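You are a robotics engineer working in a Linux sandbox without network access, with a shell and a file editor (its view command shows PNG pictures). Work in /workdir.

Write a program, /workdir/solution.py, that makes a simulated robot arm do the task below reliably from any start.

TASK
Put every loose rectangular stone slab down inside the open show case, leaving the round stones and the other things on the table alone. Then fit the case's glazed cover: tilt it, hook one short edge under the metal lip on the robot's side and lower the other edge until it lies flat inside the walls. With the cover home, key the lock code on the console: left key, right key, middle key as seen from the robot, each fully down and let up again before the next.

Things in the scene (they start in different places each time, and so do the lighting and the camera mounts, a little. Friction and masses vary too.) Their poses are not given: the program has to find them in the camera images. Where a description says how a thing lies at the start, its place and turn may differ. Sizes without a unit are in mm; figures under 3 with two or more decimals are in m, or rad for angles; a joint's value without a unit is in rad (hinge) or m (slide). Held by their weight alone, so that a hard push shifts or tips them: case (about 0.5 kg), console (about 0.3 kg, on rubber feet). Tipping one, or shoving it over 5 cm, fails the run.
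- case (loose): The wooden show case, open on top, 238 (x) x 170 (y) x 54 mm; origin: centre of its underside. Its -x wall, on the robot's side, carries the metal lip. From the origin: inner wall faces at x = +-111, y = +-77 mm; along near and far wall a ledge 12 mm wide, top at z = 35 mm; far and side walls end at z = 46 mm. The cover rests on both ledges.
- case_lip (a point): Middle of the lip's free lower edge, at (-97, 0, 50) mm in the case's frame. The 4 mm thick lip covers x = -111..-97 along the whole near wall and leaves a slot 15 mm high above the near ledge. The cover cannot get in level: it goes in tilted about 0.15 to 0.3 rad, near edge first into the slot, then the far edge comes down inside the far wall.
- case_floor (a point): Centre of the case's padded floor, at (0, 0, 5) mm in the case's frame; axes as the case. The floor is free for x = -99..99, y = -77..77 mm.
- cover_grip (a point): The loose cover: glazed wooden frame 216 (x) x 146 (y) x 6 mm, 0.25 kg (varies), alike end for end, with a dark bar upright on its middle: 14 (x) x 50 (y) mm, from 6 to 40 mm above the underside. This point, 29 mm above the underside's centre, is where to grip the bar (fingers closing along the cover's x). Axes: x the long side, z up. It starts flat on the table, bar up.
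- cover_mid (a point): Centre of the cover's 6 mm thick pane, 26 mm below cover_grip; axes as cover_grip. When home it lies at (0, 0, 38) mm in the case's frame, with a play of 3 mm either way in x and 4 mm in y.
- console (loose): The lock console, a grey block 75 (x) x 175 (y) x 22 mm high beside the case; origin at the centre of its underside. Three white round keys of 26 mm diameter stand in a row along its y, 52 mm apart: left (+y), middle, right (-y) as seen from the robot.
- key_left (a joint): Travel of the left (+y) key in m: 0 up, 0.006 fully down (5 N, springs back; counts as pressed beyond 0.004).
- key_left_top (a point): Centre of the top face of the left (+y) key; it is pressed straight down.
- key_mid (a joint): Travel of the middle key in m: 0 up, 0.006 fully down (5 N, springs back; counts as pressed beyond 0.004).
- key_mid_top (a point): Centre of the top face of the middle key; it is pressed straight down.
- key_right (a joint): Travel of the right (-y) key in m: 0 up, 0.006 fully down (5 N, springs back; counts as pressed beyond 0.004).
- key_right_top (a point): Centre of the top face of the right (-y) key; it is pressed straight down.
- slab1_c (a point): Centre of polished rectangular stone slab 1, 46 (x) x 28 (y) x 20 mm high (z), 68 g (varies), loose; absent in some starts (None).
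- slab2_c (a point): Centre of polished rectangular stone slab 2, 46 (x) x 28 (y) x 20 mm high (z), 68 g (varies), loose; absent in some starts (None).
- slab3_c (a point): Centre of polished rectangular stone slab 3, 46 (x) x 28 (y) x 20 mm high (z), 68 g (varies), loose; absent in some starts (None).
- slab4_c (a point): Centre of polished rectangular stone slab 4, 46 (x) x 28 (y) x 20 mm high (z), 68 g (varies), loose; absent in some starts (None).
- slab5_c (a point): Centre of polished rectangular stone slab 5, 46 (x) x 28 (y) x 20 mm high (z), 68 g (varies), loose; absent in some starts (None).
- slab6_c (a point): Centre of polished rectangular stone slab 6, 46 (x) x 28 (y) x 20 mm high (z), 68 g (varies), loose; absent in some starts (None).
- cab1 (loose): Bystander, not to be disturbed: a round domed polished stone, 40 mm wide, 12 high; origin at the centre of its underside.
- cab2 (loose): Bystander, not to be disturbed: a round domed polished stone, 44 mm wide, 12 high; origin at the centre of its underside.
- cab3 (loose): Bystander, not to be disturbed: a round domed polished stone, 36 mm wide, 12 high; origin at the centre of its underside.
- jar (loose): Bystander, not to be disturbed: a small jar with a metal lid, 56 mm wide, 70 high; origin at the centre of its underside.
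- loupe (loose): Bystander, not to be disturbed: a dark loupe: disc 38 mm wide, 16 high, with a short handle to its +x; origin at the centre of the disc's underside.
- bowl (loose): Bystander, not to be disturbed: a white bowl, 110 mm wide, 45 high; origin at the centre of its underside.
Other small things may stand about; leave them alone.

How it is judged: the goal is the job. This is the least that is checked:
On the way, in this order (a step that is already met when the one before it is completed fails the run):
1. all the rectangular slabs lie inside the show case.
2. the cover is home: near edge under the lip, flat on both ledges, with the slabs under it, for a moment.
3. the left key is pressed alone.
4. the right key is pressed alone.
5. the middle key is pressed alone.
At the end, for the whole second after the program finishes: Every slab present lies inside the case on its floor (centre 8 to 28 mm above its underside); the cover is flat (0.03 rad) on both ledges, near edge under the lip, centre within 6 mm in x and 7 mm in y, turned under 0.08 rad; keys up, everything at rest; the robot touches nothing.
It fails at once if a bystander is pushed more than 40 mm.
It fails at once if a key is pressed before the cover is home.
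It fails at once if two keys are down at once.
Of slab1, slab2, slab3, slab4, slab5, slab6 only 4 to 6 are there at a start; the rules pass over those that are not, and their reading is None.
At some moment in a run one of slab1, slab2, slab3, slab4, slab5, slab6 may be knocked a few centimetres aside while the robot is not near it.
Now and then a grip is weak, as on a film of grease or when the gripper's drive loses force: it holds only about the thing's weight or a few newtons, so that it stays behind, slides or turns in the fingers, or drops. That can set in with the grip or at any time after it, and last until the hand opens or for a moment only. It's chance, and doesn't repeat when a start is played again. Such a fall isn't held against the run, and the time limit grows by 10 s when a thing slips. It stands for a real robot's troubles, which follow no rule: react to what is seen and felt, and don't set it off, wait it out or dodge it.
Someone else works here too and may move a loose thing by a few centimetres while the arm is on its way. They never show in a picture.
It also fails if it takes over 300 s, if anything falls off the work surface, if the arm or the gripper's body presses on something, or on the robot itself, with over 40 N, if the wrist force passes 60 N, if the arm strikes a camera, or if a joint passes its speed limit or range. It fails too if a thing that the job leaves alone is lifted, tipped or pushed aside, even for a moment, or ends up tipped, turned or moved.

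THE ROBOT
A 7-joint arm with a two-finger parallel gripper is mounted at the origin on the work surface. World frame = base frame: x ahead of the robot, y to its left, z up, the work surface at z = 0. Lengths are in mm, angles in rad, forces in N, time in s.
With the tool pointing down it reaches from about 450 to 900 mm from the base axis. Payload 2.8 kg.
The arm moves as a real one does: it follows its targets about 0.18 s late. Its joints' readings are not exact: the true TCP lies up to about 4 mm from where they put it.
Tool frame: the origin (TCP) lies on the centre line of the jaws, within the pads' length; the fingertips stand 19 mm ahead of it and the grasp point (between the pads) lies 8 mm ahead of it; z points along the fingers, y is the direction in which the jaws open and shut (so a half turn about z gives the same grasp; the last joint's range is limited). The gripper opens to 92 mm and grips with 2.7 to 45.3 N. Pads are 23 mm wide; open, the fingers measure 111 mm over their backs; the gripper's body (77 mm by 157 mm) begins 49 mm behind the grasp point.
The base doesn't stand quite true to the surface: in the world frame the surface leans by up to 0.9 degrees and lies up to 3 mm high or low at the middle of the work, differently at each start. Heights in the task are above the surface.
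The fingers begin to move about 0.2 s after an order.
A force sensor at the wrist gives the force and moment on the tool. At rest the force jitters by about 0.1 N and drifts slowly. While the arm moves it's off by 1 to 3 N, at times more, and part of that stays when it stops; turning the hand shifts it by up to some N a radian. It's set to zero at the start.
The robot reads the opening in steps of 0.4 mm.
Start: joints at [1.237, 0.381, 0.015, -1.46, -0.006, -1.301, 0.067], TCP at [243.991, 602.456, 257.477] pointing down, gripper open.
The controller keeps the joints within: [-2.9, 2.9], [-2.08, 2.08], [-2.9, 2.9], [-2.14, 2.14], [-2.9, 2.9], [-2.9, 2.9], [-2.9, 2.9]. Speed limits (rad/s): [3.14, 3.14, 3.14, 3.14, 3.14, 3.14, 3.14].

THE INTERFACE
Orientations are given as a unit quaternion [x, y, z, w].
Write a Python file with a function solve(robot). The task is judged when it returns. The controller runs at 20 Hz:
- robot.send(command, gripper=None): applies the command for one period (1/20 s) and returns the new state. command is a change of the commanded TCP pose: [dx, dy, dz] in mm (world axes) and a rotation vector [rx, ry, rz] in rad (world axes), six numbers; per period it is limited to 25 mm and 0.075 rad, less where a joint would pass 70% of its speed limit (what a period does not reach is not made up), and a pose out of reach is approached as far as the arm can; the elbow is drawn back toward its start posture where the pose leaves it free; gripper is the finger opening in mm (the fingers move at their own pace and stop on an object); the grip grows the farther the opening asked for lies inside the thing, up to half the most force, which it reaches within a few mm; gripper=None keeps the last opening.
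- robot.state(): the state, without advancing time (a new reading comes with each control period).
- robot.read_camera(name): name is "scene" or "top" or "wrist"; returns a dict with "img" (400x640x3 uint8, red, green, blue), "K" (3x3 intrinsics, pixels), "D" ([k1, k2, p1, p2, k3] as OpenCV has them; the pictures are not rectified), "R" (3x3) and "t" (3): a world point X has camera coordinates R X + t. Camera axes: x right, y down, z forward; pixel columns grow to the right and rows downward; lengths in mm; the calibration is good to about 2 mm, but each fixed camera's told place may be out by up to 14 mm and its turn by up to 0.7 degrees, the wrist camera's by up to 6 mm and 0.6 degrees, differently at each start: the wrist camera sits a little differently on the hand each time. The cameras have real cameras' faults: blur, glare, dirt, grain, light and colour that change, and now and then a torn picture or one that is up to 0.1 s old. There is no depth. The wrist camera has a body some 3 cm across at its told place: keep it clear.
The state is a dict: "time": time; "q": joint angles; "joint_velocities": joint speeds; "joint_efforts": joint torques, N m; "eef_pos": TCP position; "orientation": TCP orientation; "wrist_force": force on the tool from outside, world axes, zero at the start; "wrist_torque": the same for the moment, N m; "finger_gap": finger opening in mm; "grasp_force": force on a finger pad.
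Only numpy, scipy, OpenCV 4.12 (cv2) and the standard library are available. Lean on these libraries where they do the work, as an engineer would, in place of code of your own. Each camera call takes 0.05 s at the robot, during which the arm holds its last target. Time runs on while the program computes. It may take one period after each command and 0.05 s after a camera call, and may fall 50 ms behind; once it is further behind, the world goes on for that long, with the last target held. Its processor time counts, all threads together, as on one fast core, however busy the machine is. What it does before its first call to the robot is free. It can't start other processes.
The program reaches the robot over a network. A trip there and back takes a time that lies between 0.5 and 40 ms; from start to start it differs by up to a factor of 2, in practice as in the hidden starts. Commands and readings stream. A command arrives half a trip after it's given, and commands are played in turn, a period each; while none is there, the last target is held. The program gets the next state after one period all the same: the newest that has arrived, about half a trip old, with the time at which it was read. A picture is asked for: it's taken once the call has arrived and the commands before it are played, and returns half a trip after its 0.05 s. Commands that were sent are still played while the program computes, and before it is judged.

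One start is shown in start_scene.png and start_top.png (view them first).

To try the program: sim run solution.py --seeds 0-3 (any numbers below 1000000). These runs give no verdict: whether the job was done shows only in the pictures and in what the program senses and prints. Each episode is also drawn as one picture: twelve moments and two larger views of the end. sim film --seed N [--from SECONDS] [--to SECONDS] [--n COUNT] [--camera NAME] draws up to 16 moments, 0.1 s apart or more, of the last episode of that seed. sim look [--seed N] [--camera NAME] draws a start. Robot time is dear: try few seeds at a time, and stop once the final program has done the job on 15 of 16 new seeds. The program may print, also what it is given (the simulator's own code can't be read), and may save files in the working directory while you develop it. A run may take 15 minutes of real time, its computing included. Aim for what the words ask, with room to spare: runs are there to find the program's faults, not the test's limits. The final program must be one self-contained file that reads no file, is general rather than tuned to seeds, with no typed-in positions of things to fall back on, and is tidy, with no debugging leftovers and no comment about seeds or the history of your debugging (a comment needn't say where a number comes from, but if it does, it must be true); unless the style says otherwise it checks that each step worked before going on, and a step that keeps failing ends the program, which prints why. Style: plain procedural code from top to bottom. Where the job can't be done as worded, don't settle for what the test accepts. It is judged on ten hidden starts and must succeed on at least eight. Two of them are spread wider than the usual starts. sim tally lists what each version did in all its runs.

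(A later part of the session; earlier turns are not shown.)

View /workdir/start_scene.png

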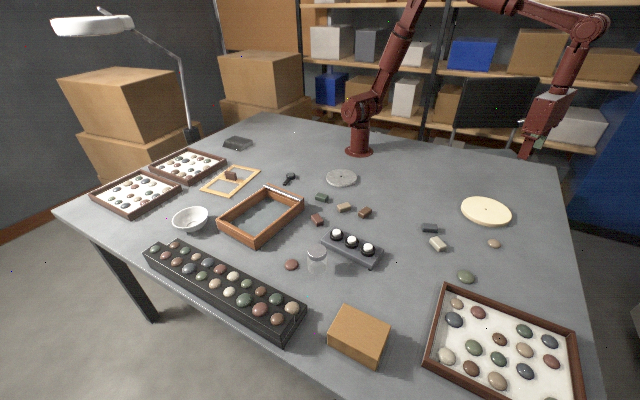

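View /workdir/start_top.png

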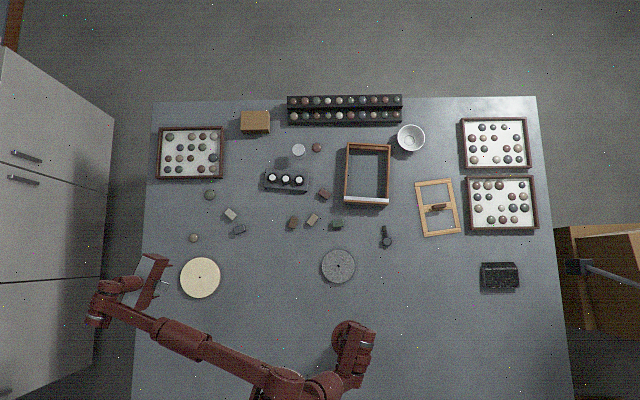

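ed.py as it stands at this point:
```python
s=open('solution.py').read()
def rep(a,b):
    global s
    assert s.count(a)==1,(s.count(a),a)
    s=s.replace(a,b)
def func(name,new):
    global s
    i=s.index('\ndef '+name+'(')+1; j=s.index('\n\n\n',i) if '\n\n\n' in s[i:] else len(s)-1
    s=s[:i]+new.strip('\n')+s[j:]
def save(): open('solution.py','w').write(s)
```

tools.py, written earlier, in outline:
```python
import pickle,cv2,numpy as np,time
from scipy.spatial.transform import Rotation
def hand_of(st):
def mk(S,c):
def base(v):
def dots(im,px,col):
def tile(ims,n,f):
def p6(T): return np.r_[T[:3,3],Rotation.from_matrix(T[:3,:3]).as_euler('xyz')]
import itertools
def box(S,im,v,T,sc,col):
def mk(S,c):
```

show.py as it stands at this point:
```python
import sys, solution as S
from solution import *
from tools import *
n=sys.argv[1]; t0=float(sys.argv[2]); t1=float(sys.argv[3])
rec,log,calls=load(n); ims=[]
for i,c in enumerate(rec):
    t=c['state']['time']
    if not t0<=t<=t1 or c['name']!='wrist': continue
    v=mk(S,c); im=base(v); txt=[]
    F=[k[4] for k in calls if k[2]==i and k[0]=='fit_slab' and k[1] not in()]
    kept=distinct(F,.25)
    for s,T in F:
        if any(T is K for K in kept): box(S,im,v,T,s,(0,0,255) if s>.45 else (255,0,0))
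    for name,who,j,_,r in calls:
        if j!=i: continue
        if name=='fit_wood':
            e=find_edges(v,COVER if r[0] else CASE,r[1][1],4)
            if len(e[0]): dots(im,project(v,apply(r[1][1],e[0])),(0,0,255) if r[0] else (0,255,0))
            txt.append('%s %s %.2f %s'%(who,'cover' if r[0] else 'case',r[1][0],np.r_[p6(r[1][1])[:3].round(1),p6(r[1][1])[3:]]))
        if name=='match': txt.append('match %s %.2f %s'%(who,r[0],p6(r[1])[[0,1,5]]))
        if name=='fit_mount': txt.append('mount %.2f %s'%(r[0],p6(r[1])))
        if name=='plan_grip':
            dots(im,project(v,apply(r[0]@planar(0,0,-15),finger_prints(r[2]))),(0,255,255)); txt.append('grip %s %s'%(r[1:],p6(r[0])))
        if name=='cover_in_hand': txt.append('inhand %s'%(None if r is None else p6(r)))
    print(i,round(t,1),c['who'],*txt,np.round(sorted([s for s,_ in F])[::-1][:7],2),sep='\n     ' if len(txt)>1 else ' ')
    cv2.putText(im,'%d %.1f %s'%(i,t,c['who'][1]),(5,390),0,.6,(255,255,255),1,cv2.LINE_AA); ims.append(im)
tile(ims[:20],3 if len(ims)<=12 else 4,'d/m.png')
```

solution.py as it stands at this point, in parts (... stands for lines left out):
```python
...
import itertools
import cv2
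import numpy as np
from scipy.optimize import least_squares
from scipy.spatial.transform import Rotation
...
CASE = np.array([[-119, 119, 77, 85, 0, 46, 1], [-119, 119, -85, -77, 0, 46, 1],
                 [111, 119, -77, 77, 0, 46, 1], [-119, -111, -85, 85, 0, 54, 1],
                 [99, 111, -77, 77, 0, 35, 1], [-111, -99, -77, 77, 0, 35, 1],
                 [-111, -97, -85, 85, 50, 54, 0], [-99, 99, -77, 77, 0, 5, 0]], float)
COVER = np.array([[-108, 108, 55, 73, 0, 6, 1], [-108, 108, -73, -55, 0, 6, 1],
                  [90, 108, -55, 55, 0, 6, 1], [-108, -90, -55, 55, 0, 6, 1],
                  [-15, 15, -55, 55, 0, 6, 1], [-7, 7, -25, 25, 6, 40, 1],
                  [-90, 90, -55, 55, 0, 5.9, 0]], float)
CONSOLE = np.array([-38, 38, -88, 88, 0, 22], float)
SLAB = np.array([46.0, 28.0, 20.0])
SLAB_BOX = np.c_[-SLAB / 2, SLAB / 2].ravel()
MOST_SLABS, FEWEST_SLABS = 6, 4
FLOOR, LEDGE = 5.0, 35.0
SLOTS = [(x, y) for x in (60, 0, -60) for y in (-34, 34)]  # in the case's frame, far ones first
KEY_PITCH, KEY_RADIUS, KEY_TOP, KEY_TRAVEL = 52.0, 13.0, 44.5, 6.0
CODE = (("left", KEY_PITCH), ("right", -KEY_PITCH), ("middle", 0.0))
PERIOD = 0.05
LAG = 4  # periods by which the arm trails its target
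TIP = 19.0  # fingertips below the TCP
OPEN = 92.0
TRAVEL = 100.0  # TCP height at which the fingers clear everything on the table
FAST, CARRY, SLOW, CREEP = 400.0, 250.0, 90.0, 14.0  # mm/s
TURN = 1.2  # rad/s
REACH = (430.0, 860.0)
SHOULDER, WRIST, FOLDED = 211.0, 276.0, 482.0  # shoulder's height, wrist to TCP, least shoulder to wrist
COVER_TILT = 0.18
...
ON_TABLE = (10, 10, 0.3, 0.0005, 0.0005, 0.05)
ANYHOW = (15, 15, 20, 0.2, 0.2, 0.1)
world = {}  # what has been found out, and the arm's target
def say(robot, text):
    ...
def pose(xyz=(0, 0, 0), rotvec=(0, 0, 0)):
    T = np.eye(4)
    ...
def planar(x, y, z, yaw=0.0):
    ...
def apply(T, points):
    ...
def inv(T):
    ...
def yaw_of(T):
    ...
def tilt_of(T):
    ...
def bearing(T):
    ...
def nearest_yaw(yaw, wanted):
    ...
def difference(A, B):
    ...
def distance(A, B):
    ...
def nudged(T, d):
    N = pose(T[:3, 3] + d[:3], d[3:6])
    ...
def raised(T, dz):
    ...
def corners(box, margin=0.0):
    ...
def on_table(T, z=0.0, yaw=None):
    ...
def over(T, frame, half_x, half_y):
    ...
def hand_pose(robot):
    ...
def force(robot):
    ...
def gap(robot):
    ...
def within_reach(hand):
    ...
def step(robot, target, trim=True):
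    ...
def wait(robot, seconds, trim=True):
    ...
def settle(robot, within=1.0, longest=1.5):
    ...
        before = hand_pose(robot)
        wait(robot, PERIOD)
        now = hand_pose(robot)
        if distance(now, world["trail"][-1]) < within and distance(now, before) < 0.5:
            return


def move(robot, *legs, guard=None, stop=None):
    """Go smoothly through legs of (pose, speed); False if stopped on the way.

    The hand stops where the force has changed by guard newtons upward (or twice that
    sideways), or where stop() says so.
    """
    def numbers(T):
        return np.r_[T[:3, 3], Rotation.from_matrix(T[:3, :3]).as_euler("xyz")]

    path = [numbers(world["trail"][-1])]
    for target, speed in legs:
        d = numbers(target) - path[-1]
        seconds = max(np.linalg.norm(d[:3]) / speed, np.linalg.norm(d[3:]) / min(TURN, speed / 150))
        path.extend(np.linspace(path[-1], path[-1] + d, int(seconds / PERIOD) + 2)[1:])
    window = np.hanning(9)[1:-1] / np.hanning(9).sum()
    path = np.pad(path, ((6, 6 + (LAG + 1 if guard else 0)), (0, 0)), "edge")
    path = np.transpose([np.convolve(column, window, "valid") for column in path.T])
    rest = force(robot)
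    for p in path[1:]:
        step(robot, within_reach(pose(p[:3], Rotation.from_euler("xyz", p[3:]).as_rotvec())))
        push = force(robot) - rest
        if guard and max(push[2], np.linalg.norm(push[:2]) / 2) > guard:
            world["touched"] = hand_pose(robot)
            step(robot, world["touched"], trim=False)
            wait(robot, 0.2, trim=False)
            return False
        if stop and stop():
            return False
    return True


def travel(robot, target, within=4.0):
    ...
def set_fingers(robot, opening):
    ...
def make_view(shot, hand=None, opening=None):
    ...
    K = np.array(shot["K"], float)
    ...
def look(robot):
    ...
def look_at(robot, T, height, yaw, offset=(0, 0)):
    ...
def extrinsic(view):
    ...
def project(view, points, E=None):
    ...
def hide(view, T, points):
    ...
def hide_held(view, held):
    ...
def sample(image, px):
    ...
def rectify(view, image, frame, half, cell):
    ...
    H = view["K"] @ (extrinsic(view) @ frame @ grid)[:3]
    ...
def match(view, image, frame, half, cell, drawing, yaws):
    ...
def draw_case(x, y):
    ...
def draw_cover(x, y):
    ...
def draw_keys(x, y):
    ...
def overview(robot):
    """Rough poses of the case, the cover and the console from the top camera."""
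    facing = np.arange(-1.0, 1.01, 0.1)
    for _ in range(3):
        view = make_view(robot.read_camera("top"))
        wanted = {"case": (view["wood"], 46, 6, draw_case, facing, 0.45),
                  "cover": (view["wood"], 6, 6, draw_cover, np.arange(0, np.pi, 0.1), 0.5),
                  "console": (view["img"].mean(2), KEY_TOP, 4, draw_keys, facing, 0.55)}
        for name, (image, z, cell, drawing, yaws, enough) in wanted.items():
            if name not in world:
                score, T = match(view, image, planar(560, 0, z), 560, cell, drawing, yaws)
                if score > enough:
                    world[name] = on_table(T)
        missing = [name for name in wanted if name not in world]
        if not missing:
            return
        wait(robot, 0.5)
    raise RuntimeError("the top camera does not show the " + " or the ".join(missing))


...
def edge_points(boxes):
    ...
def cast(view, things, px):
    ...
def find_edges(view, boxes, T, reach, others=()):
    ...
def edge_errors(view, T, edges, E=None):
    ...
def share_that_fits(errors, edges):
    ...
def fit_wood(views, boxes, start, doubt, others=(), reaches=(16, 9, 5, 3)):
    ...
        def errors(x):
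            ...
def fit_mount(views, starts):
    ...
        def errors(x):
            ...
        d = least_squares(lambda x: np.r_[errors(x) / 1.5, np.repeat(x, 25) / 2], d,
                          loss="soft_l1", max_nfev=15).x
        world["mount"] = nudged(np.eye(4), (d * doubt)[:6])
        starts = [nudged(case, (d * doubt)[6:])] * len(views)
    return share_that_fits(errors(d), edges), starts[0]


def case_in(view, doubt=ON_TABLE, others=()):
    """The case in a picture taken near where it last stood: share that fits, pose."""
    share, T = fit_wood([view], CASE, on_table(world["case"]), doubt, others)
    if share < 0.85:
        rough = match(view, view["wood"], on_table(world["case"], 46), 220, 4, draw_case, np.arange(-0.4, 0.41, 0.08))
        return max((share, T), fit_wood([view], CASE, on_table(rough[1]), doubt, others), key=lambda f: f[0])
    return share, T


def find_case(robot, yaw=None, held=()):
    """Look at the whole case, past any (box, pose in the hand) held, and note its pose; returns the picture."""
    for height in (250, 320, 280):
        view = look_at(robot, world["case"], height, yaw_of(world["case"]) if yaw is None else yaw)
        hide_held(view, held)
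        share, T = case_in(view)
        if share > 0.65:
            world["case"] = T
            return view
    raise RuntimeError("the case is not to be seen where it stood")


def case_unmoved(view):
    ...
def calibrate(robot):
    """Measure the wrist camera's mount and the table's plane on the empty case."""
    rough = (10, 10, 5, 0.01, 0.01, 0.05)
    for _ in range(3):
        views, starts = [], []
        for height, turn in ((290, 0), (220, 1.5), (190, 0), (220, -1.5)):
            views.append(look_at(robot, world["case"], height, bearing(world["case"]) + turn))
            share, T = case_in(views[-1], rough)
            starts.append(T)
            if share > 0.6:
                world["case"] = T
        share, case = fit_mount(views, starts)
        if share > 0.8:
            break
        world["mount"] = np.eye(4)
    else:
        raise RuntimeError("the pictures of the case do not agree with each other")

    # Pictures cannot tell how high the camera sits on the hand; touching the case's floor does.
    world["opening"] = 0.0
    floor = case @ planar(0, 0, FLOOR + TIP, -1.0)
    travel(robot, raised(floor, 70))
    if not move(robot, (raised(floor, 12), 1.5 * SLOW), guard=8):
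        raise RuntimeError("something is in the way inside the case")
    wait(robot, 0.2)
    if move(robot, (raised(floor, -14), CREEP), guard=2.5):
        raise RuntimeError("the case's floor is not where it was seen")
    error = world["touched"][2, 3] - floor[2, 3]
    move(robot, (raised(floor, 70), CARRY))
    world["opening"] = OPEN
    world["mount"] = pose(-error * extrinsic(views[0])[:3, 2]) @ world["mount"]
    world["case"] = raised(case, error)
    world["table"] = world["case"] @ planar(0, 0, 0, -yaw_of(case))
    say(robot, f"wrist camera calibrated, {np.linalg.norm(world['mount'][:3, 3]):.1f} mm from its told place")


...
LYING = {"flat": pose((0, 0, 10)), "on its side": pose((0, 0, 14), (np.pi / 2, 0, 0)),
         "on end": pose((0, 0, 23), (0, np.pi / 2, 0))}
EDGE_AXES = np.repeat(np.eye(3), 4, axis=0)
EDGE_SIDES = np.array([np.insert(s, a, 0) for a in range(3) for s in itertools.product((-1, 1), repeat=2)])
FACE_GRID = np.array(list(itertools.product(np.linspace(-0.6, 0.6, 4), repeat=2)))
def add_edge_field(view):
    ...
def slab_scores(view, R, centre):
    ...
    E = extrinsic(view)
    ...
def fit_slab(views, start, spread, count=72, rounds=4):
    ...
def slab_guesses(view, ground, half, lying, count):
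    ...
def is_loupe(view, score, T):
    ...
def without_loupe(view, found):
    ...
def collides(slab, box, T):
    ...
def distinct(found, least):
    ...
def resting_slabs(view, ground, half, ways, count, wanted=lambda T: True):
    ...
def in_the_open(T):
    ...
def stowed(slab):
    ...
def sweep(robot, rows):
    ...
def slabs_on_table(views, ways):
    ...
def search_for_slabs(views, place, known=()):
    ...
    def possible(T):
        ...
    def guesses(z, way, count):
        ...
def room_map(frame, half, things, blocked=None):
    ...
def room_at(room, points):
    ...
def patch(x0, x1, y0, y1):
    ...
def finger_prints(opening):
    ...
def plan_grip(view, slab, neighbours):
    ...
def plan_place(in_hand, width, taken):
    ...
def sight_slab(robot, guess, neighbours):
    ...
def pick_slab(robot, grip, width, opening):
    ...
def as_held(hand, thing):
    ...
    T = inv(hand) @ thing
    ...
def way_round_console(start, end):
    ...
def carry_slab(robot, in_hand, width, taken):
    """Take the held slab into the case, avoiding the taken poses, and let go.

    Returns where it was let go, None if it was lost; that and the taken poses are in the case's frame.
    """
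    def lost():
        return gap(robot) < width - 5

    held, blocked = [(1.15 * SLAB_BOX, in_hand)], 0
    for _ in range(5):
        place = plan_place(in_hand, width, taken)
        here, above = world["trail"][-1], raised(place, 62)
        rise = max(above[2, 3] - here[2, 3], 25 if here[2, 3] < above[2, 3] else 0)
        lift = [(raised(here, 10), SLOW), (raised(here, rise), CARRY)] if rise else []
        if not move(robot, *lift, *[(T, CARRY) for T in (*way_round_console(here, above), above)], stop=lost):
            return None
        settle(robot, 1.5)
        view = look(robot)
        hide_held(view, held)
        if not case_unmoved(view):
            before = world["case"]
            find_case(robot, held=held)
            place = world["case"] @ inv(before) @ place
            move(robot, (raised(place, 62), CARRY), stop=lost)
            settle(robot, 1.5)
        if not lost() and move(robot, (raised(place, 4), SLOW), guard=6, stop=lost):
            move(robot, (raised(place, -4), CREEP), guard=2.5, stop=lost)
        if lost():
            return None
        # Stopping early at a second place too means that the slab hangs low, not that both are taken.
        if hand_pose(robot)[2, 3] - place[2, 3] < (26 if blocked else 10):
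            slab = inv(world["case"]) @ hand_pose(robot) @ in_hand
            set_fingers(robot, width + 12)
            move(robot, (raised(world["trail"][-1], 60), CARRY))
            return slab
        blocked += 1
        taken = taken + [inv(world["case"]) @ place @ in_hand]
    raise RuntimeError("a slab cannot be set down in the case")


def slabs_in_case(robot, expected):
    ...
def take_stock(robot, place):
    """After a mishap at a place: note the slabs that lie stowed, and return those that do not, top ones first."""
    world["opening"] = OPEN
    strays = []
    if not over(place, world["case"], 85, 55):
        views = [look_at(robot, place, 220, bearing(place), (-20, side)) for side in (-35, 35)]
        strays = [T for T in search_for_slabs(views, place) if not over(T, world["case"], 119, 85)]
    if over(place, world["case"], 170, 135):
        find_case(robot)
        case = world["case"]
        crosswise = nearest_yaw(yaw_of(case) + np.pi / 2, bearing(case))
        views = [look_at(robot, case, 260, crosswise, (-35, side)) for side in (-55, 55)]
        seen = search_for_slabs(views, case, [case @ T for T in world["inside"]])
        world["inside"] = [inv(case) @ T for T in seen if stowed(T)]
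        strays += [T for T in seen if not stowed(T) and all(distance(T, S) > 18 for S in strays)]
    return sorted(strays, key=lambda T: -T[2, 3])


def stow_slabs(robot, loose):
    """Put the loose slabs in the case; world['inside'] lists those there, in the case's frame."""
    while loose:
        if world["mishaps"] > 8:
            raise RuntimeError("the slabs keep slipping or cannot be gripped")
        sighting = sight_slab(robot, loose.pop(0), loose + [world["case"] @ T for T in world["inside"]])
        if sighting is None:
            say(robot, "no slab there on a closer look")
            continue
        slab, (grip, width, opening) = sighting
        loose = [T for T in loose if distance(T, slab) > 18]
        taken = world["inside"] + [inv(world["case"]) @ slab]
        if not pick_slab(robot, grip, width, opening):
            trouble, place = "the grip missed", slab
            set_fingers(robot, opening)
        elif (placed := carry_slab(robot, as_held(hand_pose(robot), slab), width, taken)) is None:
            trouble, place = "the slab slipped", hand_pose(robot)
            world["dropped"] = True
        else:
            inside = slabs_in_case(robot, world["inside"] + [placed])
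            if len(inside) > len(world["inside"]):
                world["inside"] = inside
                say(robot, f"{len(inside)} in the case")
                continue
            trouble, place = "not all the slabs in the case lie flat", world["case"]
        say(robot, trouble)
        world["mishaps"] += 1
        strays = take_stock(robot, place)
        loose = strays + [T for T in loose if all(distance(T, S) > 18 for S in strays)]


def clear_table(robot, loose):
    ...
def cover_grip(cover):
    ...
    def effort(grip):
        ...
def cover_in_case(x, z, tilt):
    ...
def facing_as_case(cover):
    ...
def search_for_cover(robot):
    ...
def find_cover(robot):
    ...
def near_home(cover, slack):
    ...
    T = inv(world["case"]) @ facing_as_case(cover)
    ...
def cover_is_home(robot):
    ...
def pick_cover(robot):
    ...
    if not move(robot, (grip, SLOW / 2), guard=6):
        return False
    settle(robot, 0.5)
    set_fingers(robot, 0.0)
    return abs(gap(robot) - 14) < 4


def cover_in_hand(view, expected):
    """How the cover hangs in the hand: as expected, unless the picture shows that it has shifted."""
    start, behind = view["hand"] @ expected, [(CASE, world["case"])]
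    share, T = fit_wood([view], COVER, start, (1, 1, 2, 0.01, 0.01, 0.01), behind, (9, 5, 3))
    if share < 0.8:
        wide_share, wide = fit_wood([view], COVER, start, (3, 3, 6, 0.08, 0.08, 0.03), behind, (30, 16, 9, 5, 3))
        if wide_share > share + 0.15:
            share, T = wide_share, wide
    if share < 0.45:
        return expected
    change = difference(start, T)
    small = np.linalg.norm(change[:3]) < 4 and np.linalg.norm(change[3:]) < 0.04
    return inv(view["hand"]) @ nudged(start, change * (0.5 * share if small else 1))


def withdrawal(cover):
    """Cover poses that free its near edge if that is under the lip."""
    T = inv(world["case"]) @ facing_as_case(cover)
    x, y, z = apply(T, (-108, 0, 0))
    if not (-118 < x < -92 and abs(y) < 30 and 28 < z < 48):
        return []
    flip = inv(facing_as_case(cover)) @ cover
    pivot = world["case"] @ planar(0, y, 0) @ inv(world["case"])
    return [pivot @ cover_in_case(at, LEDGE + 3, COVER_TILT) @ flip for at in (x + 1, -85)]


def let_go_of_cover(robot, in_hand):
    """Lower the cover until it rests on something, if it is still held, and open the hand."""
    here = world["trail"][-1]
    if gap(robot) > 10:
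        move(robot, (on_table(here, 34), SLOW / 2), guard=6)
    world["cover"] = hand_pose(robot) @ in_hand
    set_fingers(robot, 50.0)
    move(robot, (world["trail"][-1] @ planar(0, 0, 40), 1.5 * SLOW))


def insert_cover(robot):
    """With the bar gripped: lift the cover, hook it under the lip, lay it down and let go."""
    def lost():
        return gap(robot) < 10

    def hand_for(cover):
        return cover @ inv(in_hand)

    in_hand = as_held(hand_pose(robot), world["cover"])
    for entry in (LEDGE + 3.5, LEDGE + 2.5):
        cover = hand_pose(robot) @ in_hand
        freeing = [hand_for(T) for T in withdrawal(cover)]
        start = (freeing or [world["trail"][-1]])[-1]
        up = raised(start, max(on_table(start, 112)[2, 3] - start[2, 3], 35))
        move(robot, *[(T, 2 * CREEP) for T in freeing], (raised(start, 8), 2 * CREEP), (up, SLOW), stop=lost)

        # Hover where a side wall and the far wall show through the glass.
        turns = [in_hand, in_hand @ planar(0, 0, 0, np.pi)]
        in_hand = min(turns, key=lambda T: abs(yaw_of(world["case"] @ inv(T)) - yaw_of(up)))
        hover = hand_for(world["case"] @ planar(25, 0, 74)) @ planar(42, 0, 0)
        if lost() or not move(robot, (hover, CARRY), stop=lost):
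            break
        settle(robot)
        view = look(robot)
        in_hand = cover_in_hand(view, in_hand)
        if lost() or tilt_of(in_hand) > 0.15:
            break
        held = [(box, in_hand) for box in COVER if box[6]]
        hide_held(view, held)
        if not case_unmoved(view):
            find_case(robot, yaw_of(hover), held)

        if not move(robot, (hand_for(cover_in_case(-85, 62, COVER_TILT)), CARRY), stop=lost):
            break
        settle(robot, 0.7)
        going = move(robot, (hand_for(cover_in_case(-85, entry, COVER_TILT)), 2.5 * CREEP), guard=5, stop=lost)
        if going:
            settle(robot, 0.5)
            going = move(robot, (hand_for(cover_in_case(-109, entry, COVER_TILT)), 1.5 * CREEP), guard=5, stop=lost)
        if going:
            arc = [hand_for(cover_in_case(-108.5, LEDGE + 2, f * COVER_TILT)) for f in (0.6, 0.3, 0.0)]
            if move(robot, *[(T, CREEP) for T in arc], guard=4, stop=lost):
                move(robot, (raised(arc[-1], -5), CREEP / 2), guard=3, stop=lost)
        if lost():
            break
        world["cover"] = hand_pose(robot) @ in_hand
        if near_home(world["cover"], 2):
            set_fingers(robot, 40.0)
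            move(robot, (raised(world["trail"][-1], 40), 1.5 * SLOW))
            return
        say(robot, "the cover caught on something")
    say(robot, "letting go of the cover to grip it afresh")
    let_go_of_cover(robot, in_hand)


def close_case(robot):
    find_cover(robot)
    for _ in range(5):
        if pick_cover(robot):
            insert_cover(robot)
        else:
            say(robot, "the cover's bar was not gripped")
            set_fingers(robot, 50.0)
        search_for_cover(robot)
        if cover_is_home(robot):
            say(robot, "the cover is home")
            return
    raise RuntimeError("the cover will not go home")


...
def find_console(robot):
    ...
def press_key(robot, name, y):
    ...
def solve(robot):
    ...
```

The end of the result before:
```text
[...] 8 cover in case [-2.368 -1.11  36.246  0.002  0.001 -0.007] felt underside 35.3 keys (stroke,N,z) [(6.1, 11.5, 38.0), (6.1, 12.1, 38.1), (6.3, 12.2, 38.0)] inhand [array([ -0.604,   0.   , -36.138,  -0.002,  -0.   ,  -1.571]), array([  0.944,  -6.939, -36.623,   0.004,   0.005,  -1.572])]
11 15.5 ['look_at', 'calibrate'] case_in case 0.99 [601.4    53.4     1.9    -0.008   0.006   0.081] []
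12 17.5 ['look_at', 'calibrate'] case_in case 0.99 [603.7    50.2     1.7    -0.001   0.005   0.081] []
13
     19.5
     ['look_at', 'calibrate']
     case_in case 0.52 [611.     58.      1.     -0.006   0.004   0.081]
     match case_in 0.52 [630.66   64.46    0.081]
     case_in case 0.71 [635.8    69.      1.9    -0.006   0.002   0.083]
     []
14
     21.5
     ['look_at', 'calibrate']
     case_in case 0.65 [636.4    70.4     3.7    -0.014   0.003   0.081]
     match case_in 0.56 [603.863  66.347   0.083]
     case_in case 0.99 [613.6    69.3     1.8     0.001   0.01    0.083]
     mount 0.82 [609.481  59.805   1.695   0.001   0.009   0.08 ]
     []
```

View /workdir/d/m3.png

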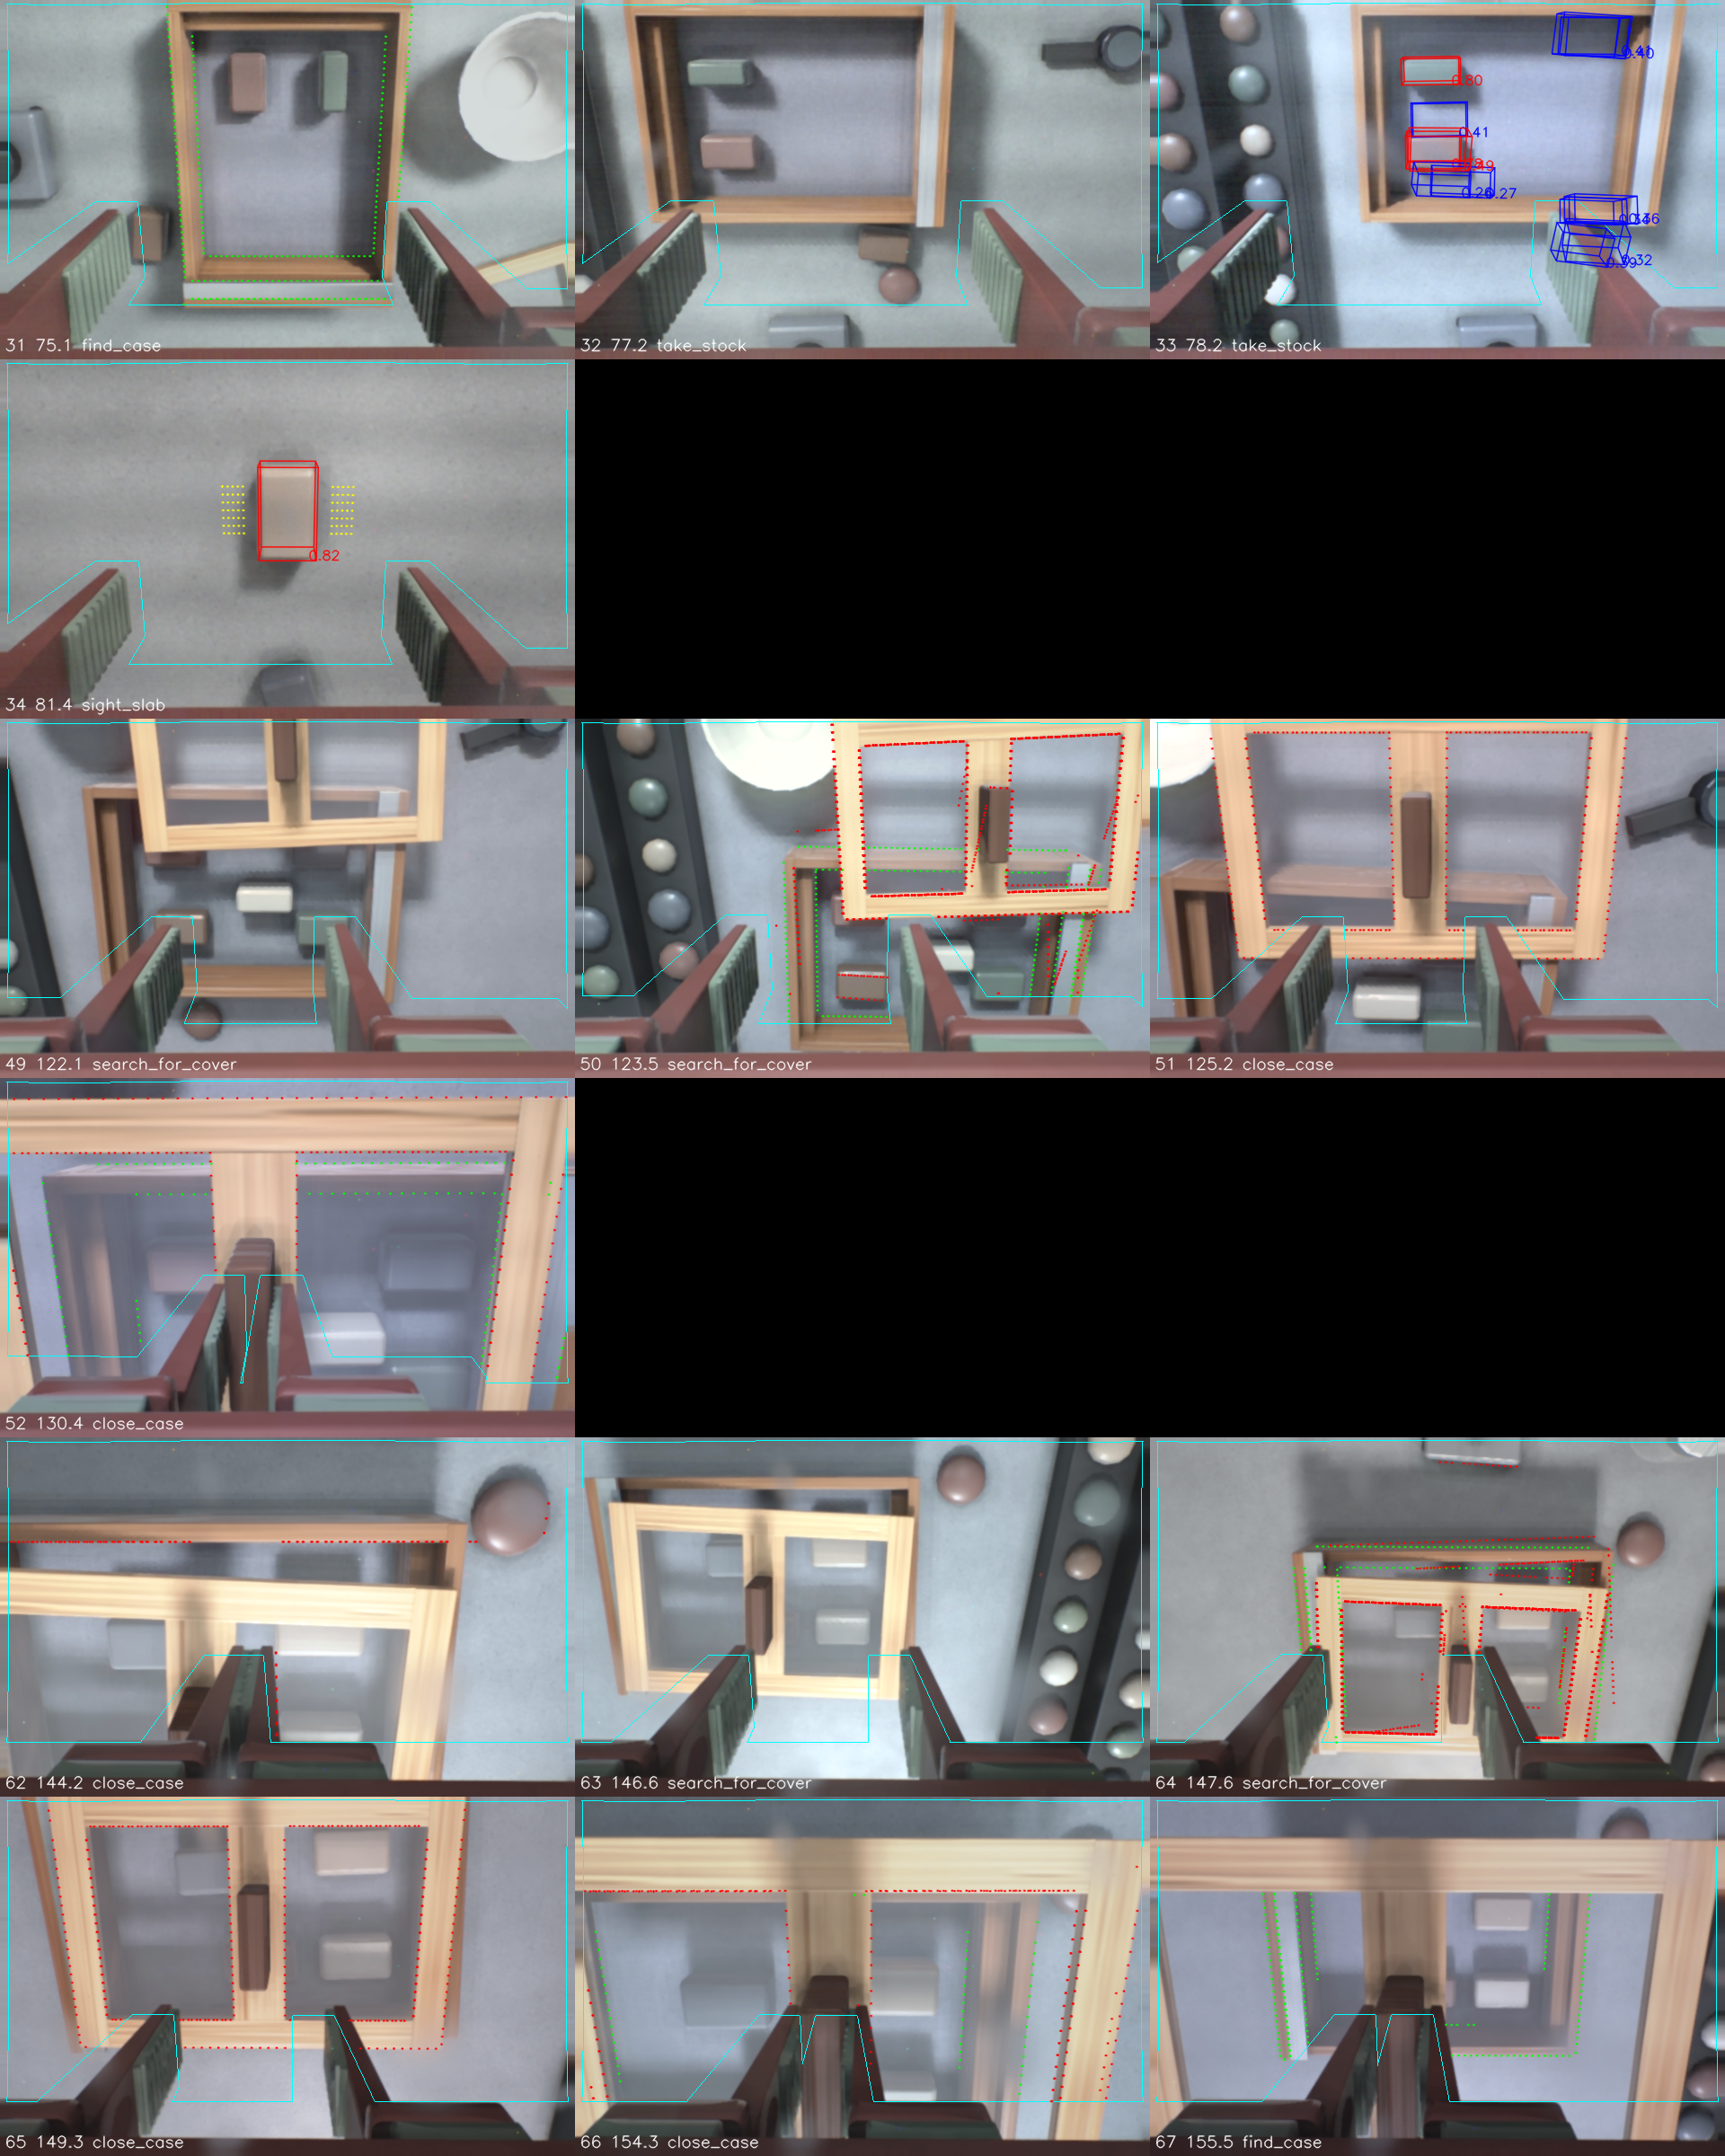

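```bash
cd /workdir; python3 - <<'E'
from ed import *
import ed,re
rep('''    The hand stops where the force has changed by guard newtons upward (or twice that
    sideways), or where stop() says so.''','''    With a guard, the hand stops where the force has changed by that many newtons upward or
    by side_guard sideways. It also stops where stop() says so.''')
rep("def move(robot, *legs, guard=None, stop=None):","def move(robot, *legs, guard=None, side_guard=10, stop=None):")
rep("if guard and max(push[2], np.linalg.norm(push[:2]) / 2) > guard:","if guard and (push[2] > guard or np.linalg.norm(push[:2]) > side_guard):")
rep("((290, 0), (220, 1.5), (190, 0), (220, -1.5))","((290, 0), (220, 1.5), (220, -1.5), (200, 0))")
rep('''        share, case = fit_mount(views, starts)
        if share > 0.8:
            break
''','''        if np.hypot(*difference(starts[0], starts[-1])[:2]) < 6:  # or else someone has moved the case
            share, case = fit_mount(views, starts)
            if share > 0.8:
                break
''')
rep('''    for _ in range(3):
        views, starts''','''    for _ in range(4):
        views, starts''')
rep("planar(0, 0, FLOOR + TIP, -1.0)","planar(0, 0, FLOOR + TIP)")
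rep('''        if share > 0.65:
            world["case"] = T
            return view''','''        if share > 0.65 and distance(T, world["case"]) < 90:
            world["case"] = T
            return view''')
rep('''    if share < 0.85:
        rough = match(view, view["wood"], on_table(world["case"], 46), 220, 4, draw_case, np.arange(-0.4, 0.41, 0.08))
        return max((share, T), fit_wood([view], CASE, on_table(rough[1]), doubt, others), key=lambda f: f[0])
    return share, T''','''    if share > 0.85:
        return share, T
    rough = match(view, view["wood"], on_table(world["case"], 46), 220, 4, draw_case, np.arange(-0.4, 0.41, 0.08))[1]
    fits = [(share, T), fit_wood([view], CASE, on_table(rough), doubt, reaches=(30, 16, 9, 5, 3))]
    fits.append(fit_wood([view], CASE, on_table(world["case"]), doubt, reaches=(50, 30, 16, 9, 5, 3)))
    return max(fits, key=lambda f: f[0])''')
rep('''def case_in(view, doubt=ON_TABLE, others=()):''','''def case_in(view, doubt=ON_TABLE):''')
rep('''on_table(world["case"]), doubt, others)''','''on_table(world["case"]), doubt)''')
rep('''trouble, place = "the slab slipped", hand_pose(robot)''','''trouble, place = "the slab slipped", world["trail"][0]''')
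rep('''    if not over(place, world["case"], 85, 55):''','''    if not over(place, world["case"], 55, 25):''')
func('cover_in_hand','''
def cover_in_hand(view, expected):
    """How the cover hangs in the hand, and whether the picture shows that it has slid or turned."""
    start, behind = view["hand"] @ expected, [(CASE, world["case"])]
    share, T = fit_wood([view], COVER, start, (1, 1, 2, 0.01, 0.01, 0.01), behind, (9, 5, 3))
    for slide, turn in ((7, 0), (14, 0), (21, 0), (7, 0.15), (7, -0.15)):
        if share < 0.93:
            guess = view["hand"] @ pose((0, 0, -slide), (0, turn, 0)) @ expected
            fit = fit_wood([view], COVER, guess, (3, 3, 4, 0.06, 0.06, 0.02), behind)
            if fit[0] > max(share + 0.06, 0.75):
                share, T = fit
    change = difference(start, T)
    slipped = share > 0.75 and (np.linalg.norm(change[:3]) > 4 or np.linalg.norm(change[3:]) > 0.04)
    return inv(view["hand"]) @ nudged(start, change * (1 if slipped else 0.5 * share ** 2)), slipped
''')
func('withdrawal','''
def withdrawal(cover):
    """Cover poses that tilt it and draw it clear if any of it lies under or just below the lip."""
    case = world["case"]
    points = apply(inv(case) @ cover, corners(np.array([-108, 108, -73, 73, 0, 0])))
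    x, y, z = points[points[:, 0].argmin()]
    if not (-116 < x < -88 and abs(y) < 110 and z < 49):
        return []
    slope = np.arctan2(points[points[:, 0].argmax(), 2] - z, np.ptp(points[:, 0]))
    pivot = pose((x, y, z + 2), (0, min(slope - COVER_TILT, 0), 0)) @ planar(-x, -y, -z)
    return [case @ planar(dx, 0, 0) @ pivot @ inv(case) @ cover for dx in (1, -84 - x)]


def lift_cover(robot, in_hand):
    """Lift the gripped cover to carrying height; False if it is lost."""
    freeing = [T @ inv(in_hand) for T in withdrawal(hand_pose(robot) @ in_hand)]
    start = (freeing or [world["trail"][-1]])[-1]
    up = raised(start, max(on_table(start, 112)[2, 3] - start[2, 3], 30))
    gentle = [(T, 2 * CREEP) for T in (*freeing, raised(start, 8))]
    return move(robot, *gentle, (up, SLOW), stop=lambda: cover_lost(robot))


def cover_lost(robot):
    return gap(robot) < 10


def hook_and_lower(robot, in_hand, entry):
    """Put the near edge into the slot at height entry and lay the cover down; False if it catches."""
    def go(x, z, tilt, speed, **guards):
        hand = cover_in_case(x, z, tilt) @ inv(in_hand)
        return move(robot, (hand, speed), stop=lambda: cover_lost(robot), **guards)

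    def near_edge():
        return apply(inv(world["case"]) @ hand_pose(robot) @ in_hand, (-108, 0, 0))[0]

    if not go(-85, 62, COVER_TILT, CARRY):
        return False
    settle(robot, 0.7)
    if not go(-85, entry, COVER_TILT, 2.5 * CREEP, guard=5):
        return False
    settle(robot, 0.5)
    if not go(-109, entry, COVER_TILT, 1.5 * CREEP, guard=6, side_guard=3.5) and near_edge() > -105:
        return False
    x = near_edge() + 0.5
    if all(go(x, LEDGE + 2, f * COVER_TILT, CREEP, guard=4) for f in (0.4, 0.0)):
        go(x, LEDGE - 4, 0.0, CREEP / 2, guard=3)
    return not cover_lost(robot) and near_home(hand_pose(robot) @ in_hand, 2.5)
''')
rep('''def let_go_of_cover(robot, in_hand):
    """Lower the cover until it rests on something, if it is still held, and open the hand."""
    here = world["trail"][-1]
    if gap(robot) > 10:
        move(robot, (on_table(here, 34), SLOW / 2), guard=6)
    world["cover"] = hand_pose(robot) @ in_hand
    set_fingers(robot, 50.0)
    move(robot, (world["trail"][-1] @ planar(0, 0, 40), 1.5 * SLOW))


''','')
func('insert_cover','''
def insert_cover(robot, first_try):
    """With the bar gripped: carry the cover over, fit it and let go, wherever it then is."""
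    in_hand = as_held(hand_pose(robot), world["cover"])
    for entry in (LEDGE + 3.5, LEDGE + 6.5, LEDGE + 0.5, None):
        if not lift_cover(robot, in_hand):
            break
        # Hover where a side wall and the far wall show through the glass.
        in_hand = min(in_hand, in_hand @ planar(0, 0, 0, np.pi),
                      key=lambda T: abs(yaw_of(world["case"] @ inv(T)) - yaw_of(hand_pose(robot))))
        hover = world["case"] @ planar(25, 0, 74) @ inv(in_hand) @ planar(42, 0, 0)
        move(robot, (hover, CARRY), stop=lambda: cover_lost(robot))
        settle(robot)
        if cover_lost(robot):
            break
        view = look(robot)
        in_hand, slipped = cover_in_hand(view, in_hand)
        held = [(box, in_hand) for box in COVER if box[6]]
        hide_held(view, held)
        if not case_unmoved(view):
            find_case(robot, yaw_of(hover), held)
        if entry is None or (slipped and first_try):
            say(robot, "resting the cover on the case to grip it afresh")
            rest = world["case"] @ pose((-6, 0, 46), (0, 0.06, 0)) @ inv(in_hand)
            move(robot, (raised(rest, 25), SLOW))
            move(robot, (raised(rest, -15), 2 * CREEP), guard=3)
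            break
        if hook_and_lower(robot, in_hand, entry) or cover_lost(robot):
            break
        say(robot, "the cover caught on something")
    if cover_lost(robot):
        say(robot, "the cover slipped out of the fingers")
    world["cover"] = hand_pose(robot) @ in_hand
    set_fingers(robot, 50.0)
    move(robot, (raised(world["trail"][-1], 40), 1.5 * SLOW))
''')
rep('''    for _ in range(5):
        if pick_cover(robot):
            insert_cover(robot)''','''    for attempt in range(5):
        if pick_cover(robot):
            insert_cover(robot, attempt == 0)''')
save()
E
sed -i 's/_trace(.cover_in_hand.,lambda a,r:r)/_trace("cover_in_hand",lambda a,r:r[0])/' wrap.txt
cat > t11.py <<'E'
import solution as S,sys
from solution import *
from tools import *
for n in sys.argv[1:]:
    rec,log,calls=load(n)
    for i,c in enumerate(rec):
        if c['who'][0]=='insert_cover' and c['state']['finger_gap']>10:
            v=mk(S,c); K=[k[4] for k in calls if k[2]==i and k[0]=='cover_in_hand'][0]
            if K is None: continue
            t=time.process_time(); T,sl=cover_in_hand(v,planar(0,0,-37,np.sign(yaw_of(K))*np.pi/2)); print(n,i,p6(T),sl,round(time.process_time()-t,1))
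E
python3 t11.py 0 1 2 3 4 5 6 7 9; python3 show.py 6 118 132
```

View /workdir/d/m.png

```text
0 40 [  0.196  -0.255 -38.019  -0.001  -0.007   1.571] False 1.0
0 44 [ -0.224  -0.227 -37.804   0.006   0.002  -1.57 ] False 0.8
0 45 [ -0.292  -0.206 -37.733   0.002   0.003  -1.57 ] False 0.8
0 49 [ -0.155  -0.197 -37.811   0.005   0.001  -1.57 ] False 0.9
0 53 [  4.772  -0.775 -47.364   0.047  -0.056  -1.562] True 0.8
0 54 [ -0.273  -0.206 -37.932   0.007   0.001  -1.57 ] False 0.7
1 50 [  0.132  -0.307 -36.728  -0.003  -0.002   1.572] False 0.1
2 51 [  0.23    0.207 -36.595  -0.005  -0.001  -1.572] False 0.1
3 42 [ -0.074  -0.187 -36.634  -0.002  -0.002   1.572] False 0.1
4 41 [  0.161   0.09  -37.012  -0.005  -0.     -1.569] False 0.1
5 41 [  0.375   0.323 -36.442   0.001   0.     -1.572] False 0.8
6 68 [  0.179  -0.182 -36.976   0.002  -0.006   1.571] False 0.8
7 52 [ -0.067  -0.189 -36.866   0.003  -0.001   1.572] False 0.1
9 45 [ -0.66   -0.387 -51.783   0.003   0.005   1.571] True 0.3
9 46 [ -0.507  -0.498 -54.075  -0.001   0.034   1.571] True 0.2
9 51 [ -0.094  -0.18  -37.228   0.006   0.      1.571] False 0.1
9 54 [  1.645   2.014 -36.027  -0.003   0.056   1.579] True 0.7
50 120.5 ['look_at', 'sight_slab'] grip (np.float64(46.0), np.float64(62.00792826104844)) [590.234  -4.459  27.141   0.009  -0.002   1.407] [0.69 0.69 0.38 0.27 0.24 0.1  0.1 ]
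51 127.2 ['carry_slab', 'stow_slabs'] case_unmoved case 1.00 [ 657.5   -128.7      1.9      0.003    0.008   -0.037] []
52 131.6 ['look_at', 'find_case'] case_in case 0.99 [ 658.    -129.1      2.2      0.003    0.009   -0.034] [0.93 0.93 0.89 0.89 0.88 0.87 0.83]
```

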